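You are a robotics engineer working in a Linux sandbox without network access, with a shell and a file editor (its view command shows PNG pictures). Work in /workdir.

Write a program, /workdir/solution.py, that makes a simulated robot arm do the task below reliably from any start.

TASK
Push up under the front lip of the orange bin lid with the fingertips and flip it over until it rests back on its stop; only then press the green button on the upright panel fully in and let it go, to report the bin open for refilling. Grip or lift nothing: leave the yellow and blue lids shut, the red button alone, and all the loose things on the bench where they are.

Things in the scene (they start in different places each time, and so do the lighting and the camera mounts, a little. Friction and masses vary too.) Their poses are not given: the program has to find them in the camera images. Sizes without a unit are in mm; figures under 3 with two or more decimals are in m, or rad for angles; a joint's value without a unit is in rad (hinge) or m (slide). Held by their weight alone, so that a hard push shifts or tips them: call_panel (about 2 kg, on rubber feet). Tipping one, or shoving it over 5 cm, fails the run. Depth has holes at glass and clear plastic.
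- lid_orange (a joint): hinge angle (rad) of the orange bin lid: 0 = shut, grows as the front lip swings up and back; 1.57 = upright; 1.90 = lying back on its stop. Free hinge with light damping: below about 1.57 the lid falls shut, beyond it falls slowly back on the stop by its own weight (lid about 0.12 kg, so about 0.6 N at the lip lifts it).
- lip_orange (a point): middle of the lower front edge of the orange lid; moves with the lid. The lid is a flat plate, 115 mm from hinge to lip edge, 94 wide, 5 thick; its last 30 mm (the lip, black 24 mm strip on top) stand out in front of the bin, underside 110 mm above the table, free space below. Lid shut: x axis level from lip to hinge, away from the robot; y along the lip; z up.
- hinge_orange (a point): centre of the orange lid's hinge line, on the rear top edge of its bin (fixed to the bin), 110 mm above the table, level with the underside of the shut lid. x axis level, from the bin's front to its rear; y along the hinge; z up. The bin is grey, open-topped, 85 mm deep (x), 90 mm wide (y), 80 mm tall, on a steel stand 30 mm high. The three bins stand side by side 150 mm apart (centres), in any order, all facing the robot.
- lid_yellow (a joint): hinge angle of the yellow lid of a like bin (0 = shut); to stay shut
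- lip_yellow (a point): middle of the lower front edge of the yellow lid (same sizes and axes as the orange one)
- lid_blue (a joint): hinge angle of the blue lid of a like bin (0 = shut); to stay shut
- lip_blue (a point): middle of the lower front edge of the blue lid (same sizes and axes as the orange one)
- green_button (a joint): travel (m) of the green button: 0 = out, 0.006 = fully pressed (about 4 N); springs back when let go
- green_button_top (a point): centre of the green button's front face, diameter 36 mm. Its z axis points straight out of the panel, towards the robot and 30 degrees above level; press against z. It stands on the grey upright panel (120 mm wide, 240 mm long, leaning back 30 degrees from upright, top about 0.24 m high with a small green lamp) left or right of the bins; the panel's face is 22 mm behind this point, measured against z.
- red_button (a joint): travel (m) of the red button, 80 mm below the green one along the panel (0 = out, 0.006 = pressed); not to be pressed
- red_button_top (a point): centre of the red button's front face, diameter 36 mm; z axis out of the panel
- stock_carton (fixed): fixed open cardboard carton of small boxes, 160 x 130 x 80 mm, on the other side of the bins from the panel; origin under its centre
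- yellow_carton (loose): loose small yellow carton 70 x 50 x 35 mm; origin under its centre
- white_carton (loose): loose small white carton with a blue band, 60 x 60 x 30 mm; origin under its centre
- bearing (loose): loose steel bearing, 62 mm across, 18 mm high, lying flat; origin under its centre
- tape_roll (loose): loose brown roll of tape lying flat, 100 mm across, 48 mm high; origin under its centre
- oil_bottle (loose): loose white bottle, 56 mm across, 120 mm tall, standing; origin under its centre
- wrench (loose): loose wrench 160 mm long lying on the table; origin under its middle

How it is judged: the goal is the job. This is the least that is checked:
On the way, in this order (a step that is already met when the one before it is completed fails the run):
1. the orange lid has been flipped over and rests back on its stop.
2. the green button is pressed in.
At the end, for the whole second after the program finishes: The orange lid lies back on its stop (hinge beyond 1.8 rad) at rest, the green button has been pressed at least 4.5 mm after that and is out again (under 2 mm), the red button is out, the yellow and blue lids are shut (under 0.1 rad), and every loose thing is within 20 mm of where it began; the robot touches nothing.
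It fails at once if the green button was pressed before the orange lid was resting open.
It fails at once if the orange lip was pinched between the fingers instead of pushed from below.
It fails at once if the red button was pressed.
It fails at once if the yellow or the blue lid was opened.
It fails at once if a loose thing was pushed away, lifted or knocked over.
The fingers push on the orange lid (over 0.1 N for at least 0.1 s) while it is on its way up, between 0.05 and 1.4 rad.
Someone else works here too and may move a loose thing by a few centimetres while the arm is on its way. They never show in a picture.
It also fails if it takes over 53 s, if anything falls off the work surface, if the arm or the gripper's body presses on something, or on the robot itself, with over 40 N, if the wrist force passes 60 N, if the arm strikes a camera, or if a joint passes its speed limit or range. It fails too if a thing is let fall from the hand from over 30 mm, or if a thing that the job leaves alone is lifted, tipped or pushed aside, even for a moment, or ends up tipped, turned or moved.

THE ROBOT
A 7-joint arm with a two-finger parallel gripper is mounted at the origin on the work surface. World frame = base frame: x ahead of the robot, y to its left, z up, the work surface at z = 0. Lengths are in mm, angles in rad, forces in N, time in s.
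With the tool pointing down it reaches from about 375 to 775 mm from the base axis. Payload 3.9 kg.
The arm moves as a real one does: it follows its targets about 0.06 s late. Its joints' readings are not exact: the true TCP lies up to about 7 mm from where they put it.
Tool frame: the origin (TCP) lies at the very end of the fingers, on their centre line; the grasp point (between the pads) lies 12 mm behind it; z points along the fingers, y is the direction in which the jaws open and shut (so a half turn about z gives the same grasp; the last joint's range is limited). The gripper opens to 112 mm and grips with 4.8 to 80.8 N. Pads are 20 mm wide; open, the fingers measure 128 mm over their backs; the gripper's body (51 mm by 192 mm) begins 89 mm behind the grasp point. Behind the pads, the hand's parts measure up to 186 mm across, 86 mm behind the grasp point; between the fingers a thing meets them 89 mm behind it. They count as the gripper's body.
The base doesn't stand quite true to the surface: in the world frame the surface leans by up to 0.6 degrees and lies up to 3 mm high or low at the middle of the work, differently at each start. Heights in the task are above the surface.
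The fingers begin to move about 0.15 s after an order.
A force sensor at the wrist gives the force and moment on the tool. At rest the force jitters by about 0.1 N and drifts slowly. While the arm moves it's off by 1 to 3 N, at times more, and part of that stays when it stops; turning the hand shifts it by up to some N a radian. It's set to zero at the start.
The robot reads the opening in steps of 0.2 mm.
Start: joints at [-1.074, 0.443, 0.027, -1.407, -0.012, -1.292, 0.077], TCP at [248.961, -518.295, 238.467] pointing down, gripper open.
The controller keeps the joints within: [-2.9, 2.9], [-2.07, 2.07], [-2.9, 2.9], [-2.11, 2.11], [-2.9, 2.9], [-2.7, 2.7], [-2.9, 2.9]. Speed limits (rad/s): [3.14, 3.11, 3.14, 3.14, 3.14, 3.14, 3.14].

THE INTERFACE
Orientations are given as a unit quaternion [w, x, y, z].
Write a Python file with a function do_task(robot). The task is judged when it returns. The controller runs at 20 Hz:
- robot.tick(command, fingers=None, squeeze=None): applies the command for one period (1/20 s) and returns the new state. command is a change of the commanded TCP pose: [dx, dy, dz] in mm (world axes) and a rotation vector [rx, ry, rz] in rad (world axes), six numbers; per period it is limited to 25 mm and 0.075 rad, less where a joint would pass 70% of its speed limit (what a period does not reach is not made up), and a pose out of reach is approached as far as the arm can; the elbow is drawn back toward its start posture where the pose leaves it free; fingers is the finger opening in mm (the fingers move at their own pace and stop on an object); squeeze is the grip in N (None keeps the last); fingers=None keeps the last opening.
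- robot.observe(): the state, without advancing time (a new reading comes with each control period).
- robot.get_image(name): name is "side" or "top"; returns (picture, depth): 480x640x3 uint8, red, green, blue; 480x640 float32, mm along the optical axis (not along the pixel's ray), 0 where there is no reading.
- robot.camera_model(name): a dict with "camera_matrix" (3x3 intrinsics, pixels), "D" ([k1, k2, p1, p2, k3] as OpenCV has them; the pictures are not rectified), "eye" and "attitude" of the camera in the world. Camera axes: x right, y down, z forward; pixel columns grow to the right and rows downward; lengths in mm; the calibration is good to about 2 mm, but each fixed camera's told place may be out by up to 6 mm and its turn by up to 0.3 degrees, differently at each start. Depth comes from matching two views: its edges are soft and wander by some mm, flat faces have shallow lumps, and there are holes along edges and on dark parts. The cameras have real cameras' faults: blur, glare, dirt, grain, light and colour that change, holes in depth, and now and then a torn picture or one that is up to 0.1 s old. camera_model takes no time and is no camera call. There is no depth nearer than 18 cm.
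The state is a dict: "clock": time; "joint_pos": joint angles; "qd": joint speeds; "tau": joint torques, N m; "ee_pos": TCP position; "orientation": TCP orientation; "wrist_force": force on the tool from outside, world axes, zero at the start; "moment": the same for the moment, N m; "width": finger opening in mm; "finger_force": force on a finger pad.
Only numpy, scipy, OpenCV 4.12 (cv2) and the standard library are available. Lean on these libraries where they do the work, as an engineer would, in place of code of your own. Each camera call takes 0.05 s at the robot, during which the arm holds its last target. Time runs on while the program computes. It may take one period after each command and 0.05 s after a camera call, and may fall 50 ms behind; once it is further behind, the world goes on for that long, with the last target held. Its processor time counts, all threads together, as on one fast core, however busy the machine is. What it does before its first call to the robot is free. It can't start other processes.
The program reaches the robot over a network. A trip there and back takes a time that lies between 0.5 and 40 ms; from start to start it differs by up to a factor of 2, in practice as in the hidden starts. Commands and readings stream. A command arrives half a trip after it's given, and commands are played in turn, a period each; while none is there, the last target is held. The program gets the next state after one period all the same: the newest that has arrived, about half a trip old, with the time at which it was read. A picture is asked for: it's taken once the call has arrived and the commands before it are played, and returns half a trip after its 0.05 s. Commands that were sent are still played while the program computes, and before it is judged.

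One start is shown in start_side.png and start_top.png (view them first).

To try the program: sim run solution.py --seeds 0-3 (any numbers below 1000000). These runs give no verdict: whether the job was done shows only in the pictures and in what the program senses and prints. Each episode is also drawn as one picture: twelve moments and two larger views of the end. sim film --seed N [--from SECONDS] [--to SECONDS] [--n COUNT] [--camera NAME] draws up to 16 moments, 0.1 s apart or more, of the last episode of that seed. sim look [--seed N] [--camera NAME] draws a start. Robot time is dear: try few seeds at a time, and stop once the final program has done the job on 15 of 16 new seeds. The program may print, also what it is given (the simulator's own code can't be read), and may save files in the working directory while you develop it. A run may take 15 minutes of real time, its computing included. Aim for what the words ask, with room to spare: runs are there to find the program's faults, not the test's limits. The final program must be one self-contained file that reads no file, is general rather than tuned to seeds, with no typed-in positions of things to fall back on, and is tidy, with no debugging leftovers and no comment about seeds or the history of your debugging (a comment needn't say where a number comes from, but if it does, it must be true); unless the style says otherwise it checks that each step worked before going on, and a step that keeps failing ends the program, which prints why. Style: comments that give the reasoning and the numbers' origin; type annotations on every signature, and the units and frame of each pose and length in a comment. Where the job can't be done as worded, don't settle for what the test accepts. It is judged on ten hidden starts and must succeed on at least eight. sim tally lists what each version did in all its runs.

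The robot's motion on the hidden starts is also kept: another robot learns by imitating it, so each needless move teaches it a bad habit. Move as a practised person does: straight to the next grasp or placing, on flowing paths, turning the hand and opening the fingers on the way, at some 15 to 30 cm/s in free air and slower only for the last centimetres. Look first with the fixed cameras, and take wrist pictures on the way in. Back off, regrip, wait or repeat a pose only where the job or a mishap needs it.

View /workdir/start_side.png

View /workdir/start_top.png

```bash
cd /workdir; ls -la; sim --help; sim run --help; sim look --help; sim film --help; nproc; python3 -V
```

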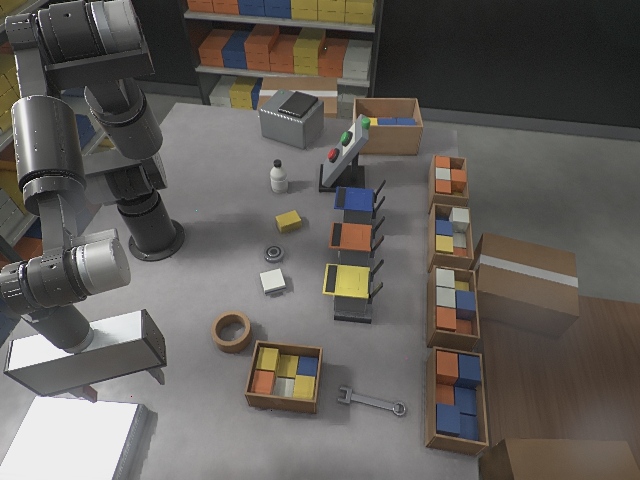

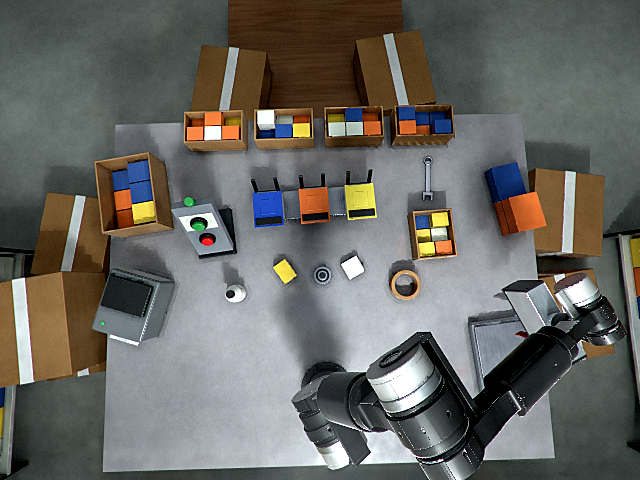

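```text
total 940
drwxr-xr-x  3 agent agent   4096 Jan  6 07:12 .
drwxr-xr-x 23 root  root    4096 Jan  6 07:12 ..
drwxr-xr-x  2 agent agent   4096 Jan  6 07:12 pics
-rw-r--r--  1 agent agent 404749 Jan  1  1970 start_side.png
-rw-r--r--  1 agent agent 541051 Jan  1  1970 start_top.png
usage: sim [-h] {run,look,film,tally} ...

positional arguments:
  {run,look,film,tally}

options:
  -h, --help            show this help message and exit
usage: sim run [-h] [--seeds SEEDS] [--film] program

positional arguments:
  program

options:
  -h, --help     show this help message and exit
  --seeds SEEDS
  --film
usage: sim look [-h] [--seed SEED] [--camera CAMERA]

options:
  -h, --help       show this help message and exit
  --seed SEED
  --camera CAMERA
usage: sim film [-h] [--seed SEED] [--from START] [--to STOP] [--n N]
                [--camera CAMERA]

options:
  -h, --help       show this help message and exit
  --seed SEED
  --from START
  --to STOP
  --n N
  --camera CAMERA
4
Python 3.13.15
```

```bash
cd /workdir; mkdir -p data; cat > cap.py <<'E'
import pickle, os, numpy as np
def do_task(robot):
    s=robot.observe()
    d={'s':s}
    for n in ('top','side'):
        d[n]=[robot.get_image(n) for _ in range(3)]
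        d[n+'_m']=robot.camera_model(n)
    k=len(os.listdir('data'))
    import time
    pickle.dump(d,open('data/c%d.pkl'%int(abs(d['top_m']['eye'][0]*1000)),'wb'))
    print(s); print(d['top_m'],d['side_m'])
E
sim run cap.py --seeds 0-3; ls data pics; for s in 4 5 6 7; do sim look --seed $s --camera top; done
```

```text
seed 0: ran (1.8 s)
  peaks (forces smoothed over 0.04 s; joint_speed as a share of its limit): {'wrist_N': 0.02, 'joint_speed': 0.0}
  printed:
    {'clock': 0.0, 'joint_pos': array([-1.07409816,  0.44352385,  0.02748931, -1.40802439, -0.01209905,
           -1.29159916,  0.07700335]), 'qd': array([-0.00074515, -0.00042711, -0.00038932, -0.00040002,  0.00033175,
            0.0014472 ,  0.0003815 ]), 'tau': array([-1.43546422e-01, -3.27682533e+01, -1.51841875e+00,  1.29749330e+01,
           -7.32010214e-01, -2.00849499e-02,  3.61618824e-02]), 'ee_pos': array([ 248.86302011, -517.95117818,  237.83140843]), 'orientation': array([-3.98165617e-04,  8.46478454e-01, -5.32422518e-01, -5.74838375e-04]), 'wrist_force': array([0., 0., 0.]), 'moment': array([-0.00177499, -0.00114813, -0.00266987]), 'finger_force': 0.0, 'width': 112.19999999999999}
    {'camera_matrix': array([[366.18,   0.  , 321.49],
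           [  0.  , 366.23, 235.12],
           [  0.  ,   0.  ,   1.  ]]), 'D': array([-0.03299,  0.0374 ,  0.00034, -0.00014, -0.01302]), 'eye': array([ 366.89194051,   -7.28151475, 1263.39997063]), 'attitude': array([ 0.04938289, -0.70277888,  0.70812357, -0.04716121])} {'camera_matrix': array([[413.42666667,   0.        , 319.5       ],
           [  0.        , 413.42666667, 239.5       ],
           [  0.        ,   0.        ,   1.        ]]), 'D': array([-0.,  0.,  0.,  0.,  0.]), 'eye': array([ 634.46201329, -745.2591152 ,  983.53274727]), 'attitude': array([-0.35289962,  0.93239638,  0.07407087, -0.02474568])}
seed 1: ran (1.82 s)
  peaks (forces smoothed over 0.04 s; joint_speed as a share of its limit): {'wrist_N': 0.02, 'joint_speed': 0.0}
  printed:
    {'clock': 0.0, 'joint_pos': array([-1.07410792,  0.44352708,  0.02747853, -1.40802575, -0.01210239,
           -1.29159295,  0.07699904]), 'qd': array([-0.0006622 ,  0.00016117,  0.00066767,  0.00153352,  0.00042868,
           -0.00056505,  0.00040074]), 'tau': array([ 2.02083164e-01, -3.27796708e+01, -1.35619711e+00,  1.30117236e+01,
           -6.68558528e-01, -8.39184361e-03,  3.56228556e-02]), 'ee_pos': array([ 248.85218697, -517.95730199,  237.82967665]), 'orientation': array([-3.94400176e-04,  8.46474664e-01, -5.32428546e-01, -5.75972929e-04]), 'wrist_force': array([0., 0., 0.]), 'moment': array([ 0.00263465, -0.00602797,  0.00178343]), 'finger_force': 0.0, 'width': 112.19999999999999}
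    {'camera_matrix': array([[366.18,   0.  , 321.49],
           [  0.  , 366.23, 235.12],
           [  0.  ,   0.  ,   1.  ]]), 'D': array([-0.03299,  0.0374 ,  0.00034, -0.00014, -0.01302]), 'eye': array([ 359.7908801 ,   11.02629094, 1283.02149903]), 'attitude': array([ 0.04913715, -0.69826865,  0.71252991, -0.04803707])} {'camera_matrix': array([[413.42666667,   0.        , 319.5       ],
           [  0.        , 413.42666667, 239.5       ],
           [  0.        ,   0.        ,   1.        ]]), 'D': array([-0.,  0.,  0.,  0.,  0.]), 'eye': array([ 642.1343874 , -724.89641965,  998.72299534]), 'attitude': array([-0.34461036,  0.9364168 ,  0.05591934, -0.03521792])}
seed 2: ran (1.77 s)
  peaks (forces smoothed over 0.04 s; joint_speed as a share of its limit): {'wrist_N': 0.02, 'joint_speed': 0.0}
  printed:
    {'clock': 0.0, 'joint_pos': array([-1.07409038,  0.44352272,  0.02748968, -1.40802407, -0.01209995,
           -1.29159232,  0.07700075]), 'qd': array([ 6.10090494e-04,  1.72130459e-04,  5.43027740e-04, -1.39737453e-03,
            2.36113619e-04,  7.90097602e-04,  3.30188918e-05]), 'tau': array([-2.23870277e-01, -4.08774624e+01, -1.59228211e+00,  1.29751497e+01,
           -7.27654989e-01, -1.89699749e-02, -6.34551001e-03]), 'ee_pos': array([ 248.86828259, -517.95159004,  237.83219808]), 'orientation': array([-3.95904348e-04,  8.46481374e-01, -5.32417882e-01, -5.71335132e-04]), 'wrist_force': array([0., 0., 0.]), 'moment': array([ 0.00066353,  0.00346167, -0.00188536]), 'finger_force': 0.0, 'width': 112.19999999999999}
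    {'camera_matrix': array([[366.18,   0.  , 321.49],
           [  0.  , 366.23, 235.12],
           [  0.  ,   0.  ,   1.  ]]), 'D': array([-0.03299,  0.0374 ,  0.00034, -0.00014, -0.01302]), 'eye': array([ 358.33335044,   18.35103806, 1286.3651204 ]), 'attitude': array([-0.04377917,  0.71085003, -0.69964828,  0.05716568])} {'camera_matrix': array([[413.42666667,   0.        , 319.5       ],
           [  0.        , 413.42666667, 239.5       ],
           [  0.        ,   0.        ,   1.        ]]), 'D': array([-0.,  0.,  0.,  0.,  0.]), 'eye': array([ 628.34316605, -728.57838166, 1015.74750246]), 'attitude': array([-0.33544927,  0.93925258,  0.07037941, -0.01803086])}
seed 3: ran (1.82 s)
  peaks (forces smoothed over 0.04 s; joint_speed as a share of its limit): {'wrist_N': 0.03, 'joint_speed': 0.0}
  printed:
    {'clock': 0.0, 'joint_pos': array([-1.07408827,  0.44352742,  0.02749333, -1.40802318, -0.01209311,
           -1.2915899 ,  0.07700118]), 'qd': array([ 1.72552905e-04,  4.24529632e-04, -3.29142986e-04, -6.64298518e-04,
           -2.89663404e-06, -1.77838684e-04, -2.11492329e-04]), 'tau': array([-3.12138753e-01, -4.11857019e+01, -1.67211936e+00,  1.28916768e+01,
           -7.41098694e-01, -1.59888451e-02,  4.37895013e-02]), 'ee_pos': array([ 248.87375139, -517.95012912,  237.8293604 ]), 'orientation': array([-3.99876540e-04,  8.46482195e-01, -5.32416574e-01, -5.70011901e-04]), 'wrist_force': array([0., 0., 0.]), 'moment': array([-0.00175348, -0.00243765, -0.00372759]), 'finger_force': 0.0, 'width': 112.19999999999999}
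    {'camera_matrix': array([[366.18,   0.  , 321.49],
           [  0.  , 366.23, 235.12],
           [  0.  ,   0.  ,   1.  ]]), 'D': array([-0.03299,  0.0374 ,  0.00034, -0.00014, -0.01302]), 'eye': array([ 360.86148274,    6.77799275, 1284.22292402]), 'attitude': array([-0.04682726,  0.71379083, -0.69772376,  0.03861873])} {'camera_matrix': array([[413.42666667,   0.        , 319.5       ],
           [  0.        , 413.42666667, 239.5       ],
           [  0.        ,   0.        ,   1.        ]]), 'D': array([-0.,  0.,  0.,  0.,  0.]), 'eye': array([ 604.07030711, -718.75106532,  982.24555882]), 'attitude': array([-0.34434852,  0.93575578,  0.07379244, -0.0184365 ])}
4 run
data:
c358333.pkl
c359790.pkl
c360861.pkl
c366891.pkl

pics:
picture: /workdir/pics/look_1.png
picture: /workdir/pics/look_2.png
picture: /workdir/pics/look_3.png
picture: /workdir/pics/look_4.png
```

```bash
cd /workdir; cat > v.py <<'E'
import pickle,glob,cv2,numpy as np
fs=sorted(glob.glob('data/c*.pkl'))
rows=[];rows2=[]
for f in fs:
    d=pickle.load(open(f,'rb'))
    im,de=d['top'][0]
    c=im[130:340,130:500,::-1]; z=de[130:340,130:500]
    zz=cv2.applyColorMap(np.clip((1330-z)/300*255,0,255).astype(np.uint8),cv2.COLORMAP_TURBO); zz[z==0]=0
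    rows.append(cv2.resize(np.hstack([c,zz]),None,fx=2,fy=2,interpolation=cv2.INTER_NEAREST))
    im,de=d['side'][0]
    zz=cv2.applyColorMap(np.clip((1800-de)/1100*255,0,255).astype(np.uint8),cv2.COLORMAP_TURBO); zz[de==0]=0
    rows2.append(np.hstack([im[...,::-1],zz]))
cv2.imwrite('a.png',np.vstack(rows));cv2.imwrite('b.png',np.vstack(rows2))
L=[cv2.imread(f'pics/look_{i}.png') for i in (1,2,3,4)]
cv2.imwrite('c.png',np.vstack([np.hstack(L[:2]),np.hstack(L[2:])]))
E
python3 v.py; ls run; sim tally
```

View /workdir/a.png

View /workdir/b.png

View /workdir/c.png

```text
version 1, cap.py: 4 runs, on seeds 0-3; peak wrist force 0 N, highest fall 0 mm, largest shift of a thing to be left alone 0 mm
The program as it stands hasn't run.
ls: cannot access 'run': No such file or directory
```

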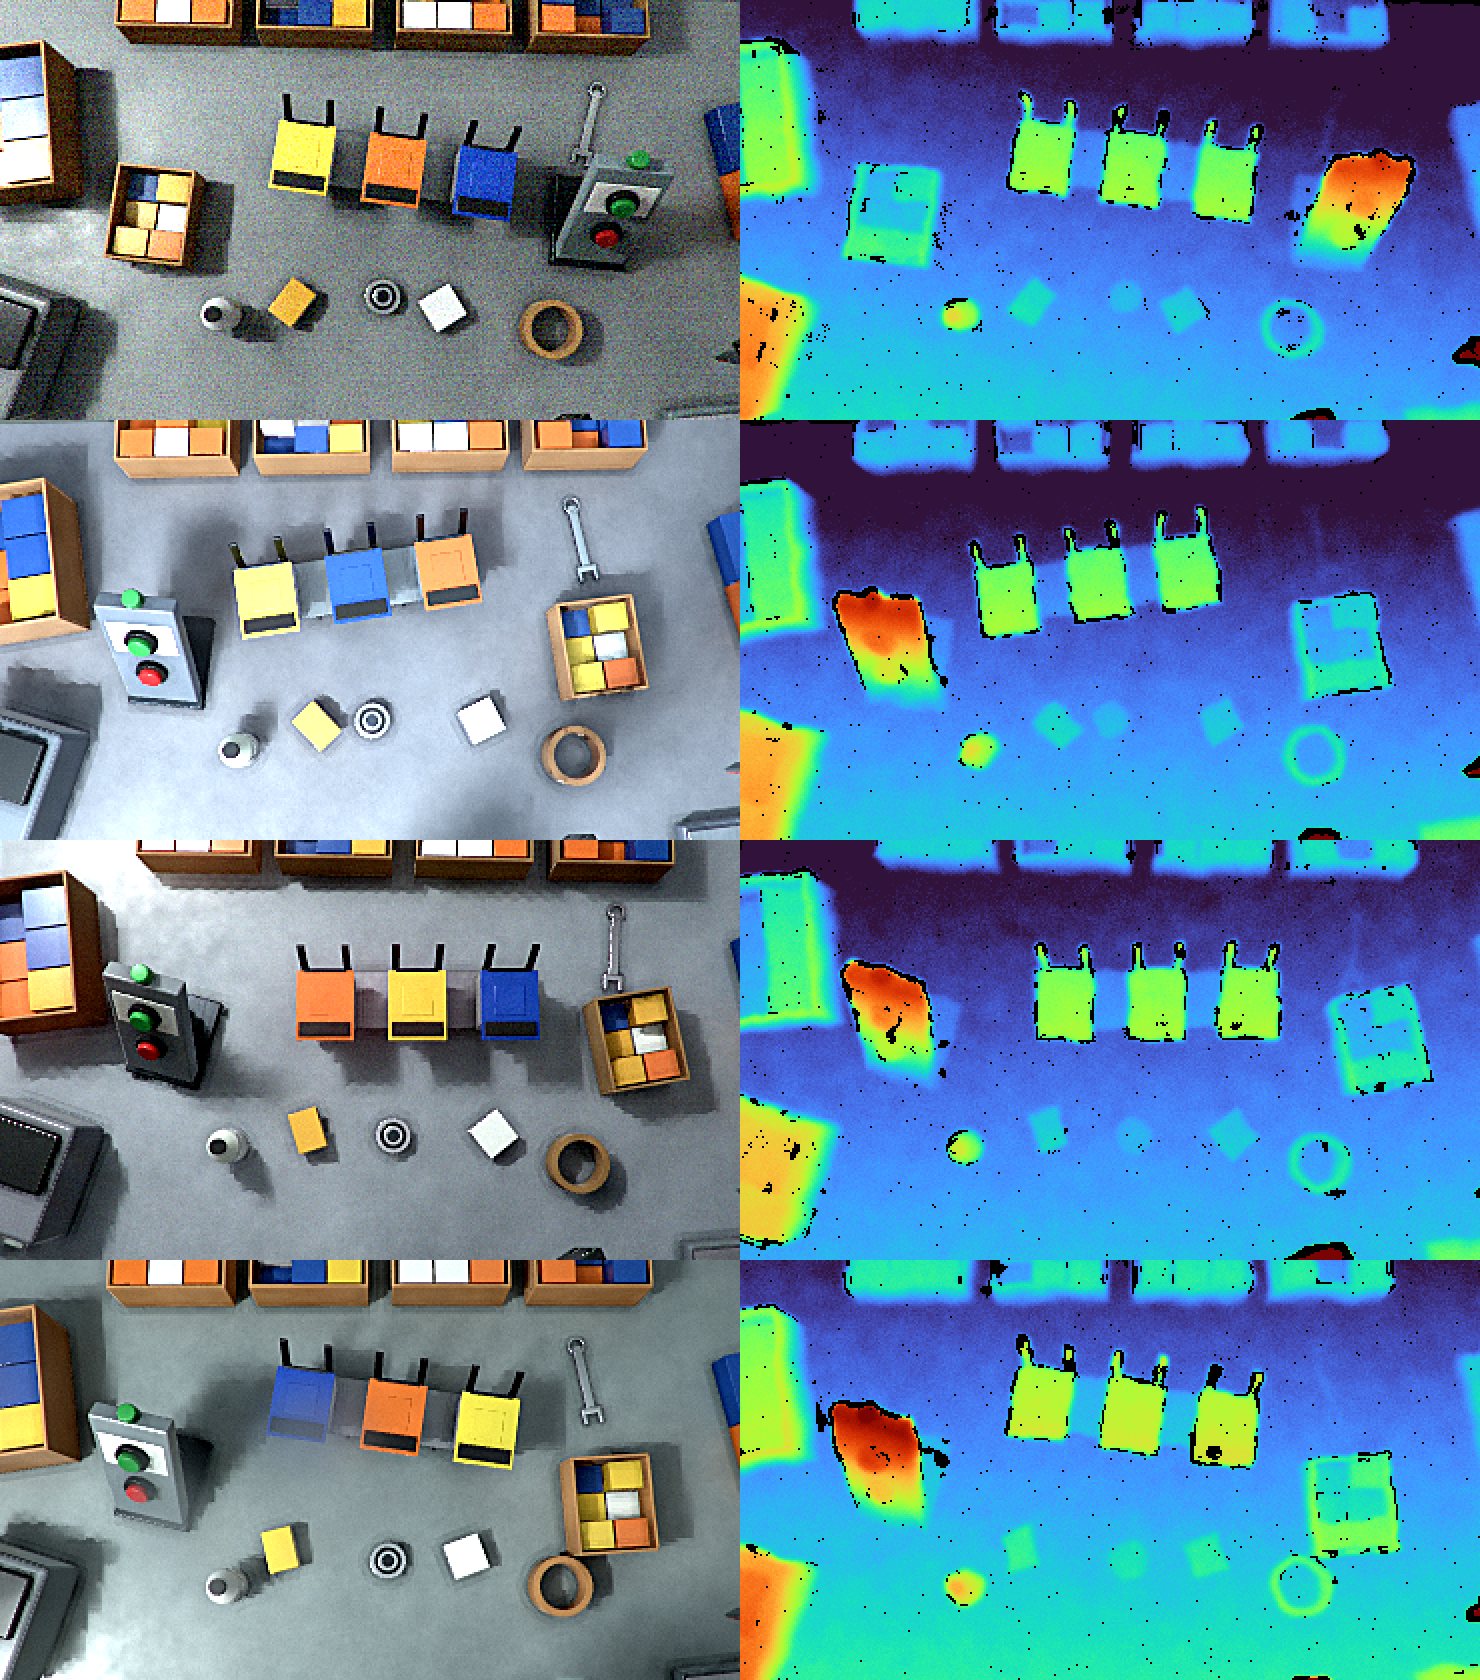

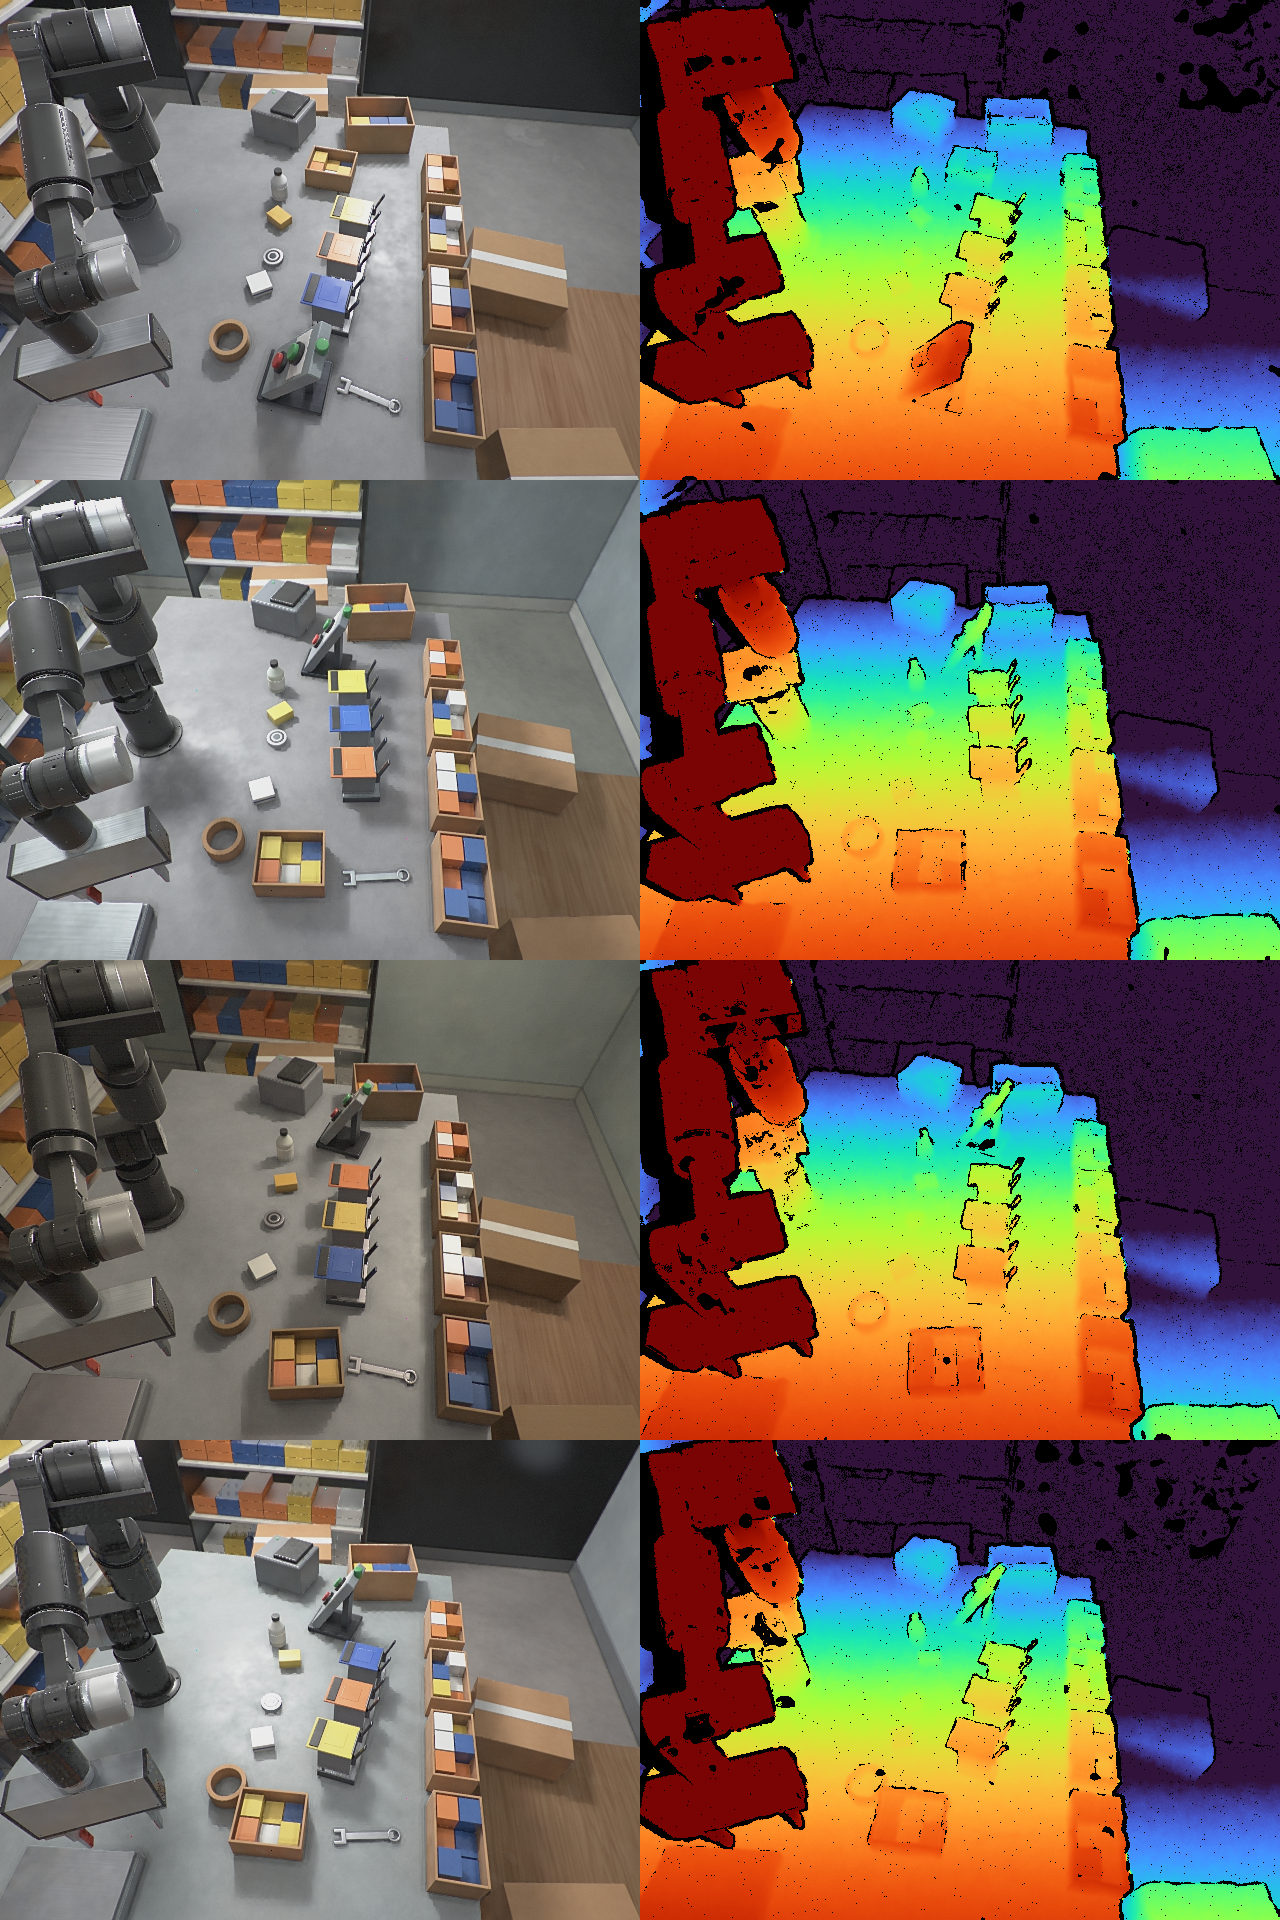

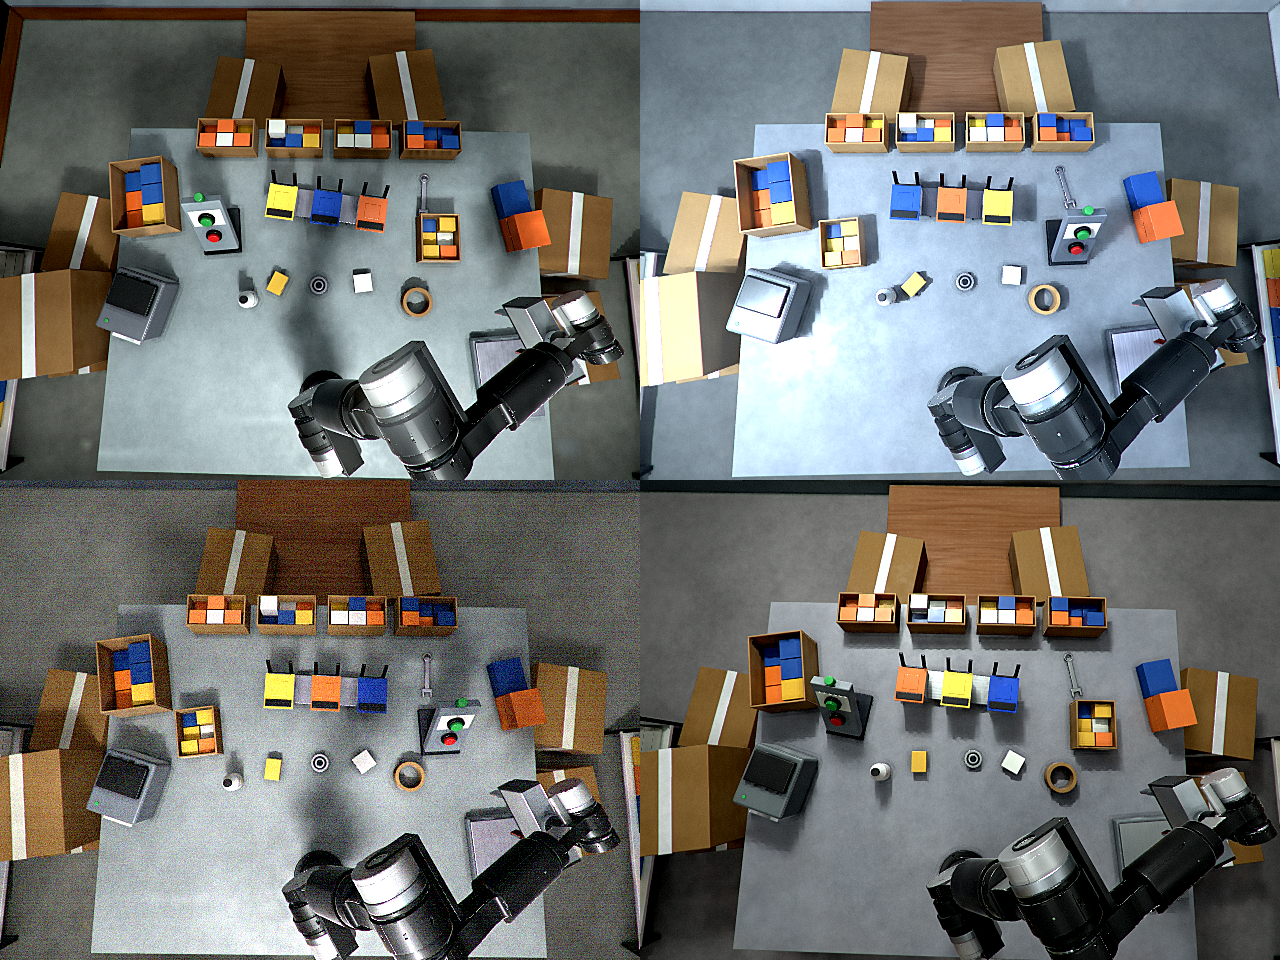

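```bash
cd /workdir; cat > g.py <<'E'
import pickle,glob,cv2,numpy as np
from scipy.spatial.transform import Rotation as R
def cloud(m,de):
    u,v=np.meshgrid(np.arange(640.),np.arange(480.))
    n=cv2.undistortPoints(np.stack([u,v],-1).reshape(-1,1,2),m['camera_matrix'],m['D']).reshape(480,640,2)
    r=np.dstack([n,np.ones((480,640))])@R.from_quat(np.roll(m['attitude'],-1)).as_matrix().T
    return m['eye']+r*de[...,None]
if __name__=='__main__':
  rows=[]
  for f in sorted(glob.glob('data/c*.pkl')):
    d=pickle.load(open(f,'rb'));row=[]
    for n in('top','side'):
        im,de=d[n][0];P=cloud(d[n+'_m'],de)
        ok=(de>0)&(P[...,0]>200)&(P[...,0]<800)&(abs(P[...,1])<500)
        t=P[ok&(abs(P[...,2])<20)]
        for s in (8,5,4):
            c=np.linalg.lstsq(np.c_[t[:,0]-550,t[:,1],np.ones(len(t))],t[:,2],rcond=None)[0]
            r=t[:,2]-np.c_[t[:,0]-550,t[:,1],np.ones(len(t))]@c; t=t[abs(r)<s]
        q=P[ok];h=q[:,2]-np.c_[q[:,0]-550,q[:,1],np.ones(len(q))]@c
        l=q[(abs(h-115)<10)&(q[:,0]>500)&(abs(q[:,1])<230)]; hl=h[(abs(h-115)<10)&(q[:,0]>500)&(abs(q[:,1])<230)]
        print(f,n,c.round(4),r.std().round(2),'lid',np.median(hl).round(1),hl.std().round(1),np.median(l,0).round(1), 'temporal',np.median(abs(d[n][0][1]-d[n][1][1])[ok]))
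        # orthographic at lid height
        m=d[n+'_m'];X,Y=np.meshgrid(np.arange(800,400,-.667),np.arange(300,-300,-.667),indexing='ij')
        W=np.stack([X,Y,115+c[2]+c[0]*(X-550)+c[1]*Y],-1).reshape(-1,3)
        Rm=R.from_quat(np.roll(m['attitude'],-1)).as_matrix()
        uv=cv2.projectPoints((W-m['eye'])@Rm,np.zeros(3),np.zeros(3),m['camera_matrix'],m['D'])[0].reshape(*X.shape,2).astype(np.float32)
        o=cv2.remap(im[...,::-1],uv[...,0],uv[...,1],cv2.INTER_CUBIC)
        o[::75]=255;o[:,::75]=255
        row.append(o[100:480])
    rows.append(np.hstack(row))
  cv2.imwrite('a.png',np.vstack(rows))
E
python3 g.py
```

View /workdir/a.png

```text
data/c358333.pkl top [0.0047 0.0064 3.2414] 2.41 lid 115.8 3.6 [596.3 -16.5 119.1] temporal 2.5371094
data/c358333.pkl side [ 0.0073  0.0085 -3.5477] 2.36 lid 115.9 3.8 [593.8 -45.6 112.2] temporal 2.4169312
data/c359790.pkl top [-9.0000e-03  4.3000e-03 -4.6152e+00] 2.43 lid 116.1 3.5 [601.4  43.9 111.1] temporal 2.5098877
data/c359790.pkl side [-1.110e-02 -2.200e-03 -3.599e+00] 2.35 lid 115.7 3.5 [611.3   9.1 111.4] temporal 2.2666016
data/c360861.pkl top [8.400e-03 1.000e-04 3.713e-01] 2.43 lid 115.8 3.6 [582.9 -29.6 116.4] temporal 2.5864258
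data/c360861.pkl side [ 1.0800e-02 -2.9000e-03 -7.4497e+00] 2.3 lid 115.3 3.3 [585.8 -60.4 108.5] temporal 2.246582
data/c366891.pkl top [-5.0000e-04  6.8000e-03  4.0599e+00] 2.41 lid 115.8 3.5 [615.4 -16.5 119.7] temporal 2.4447021
data/c366891.pkl side [-0.0055  0.0075  1.9177] 2.31 lid 115.4 3.3 [606.3 -51.9 116.6] temporal 2.3199463
```

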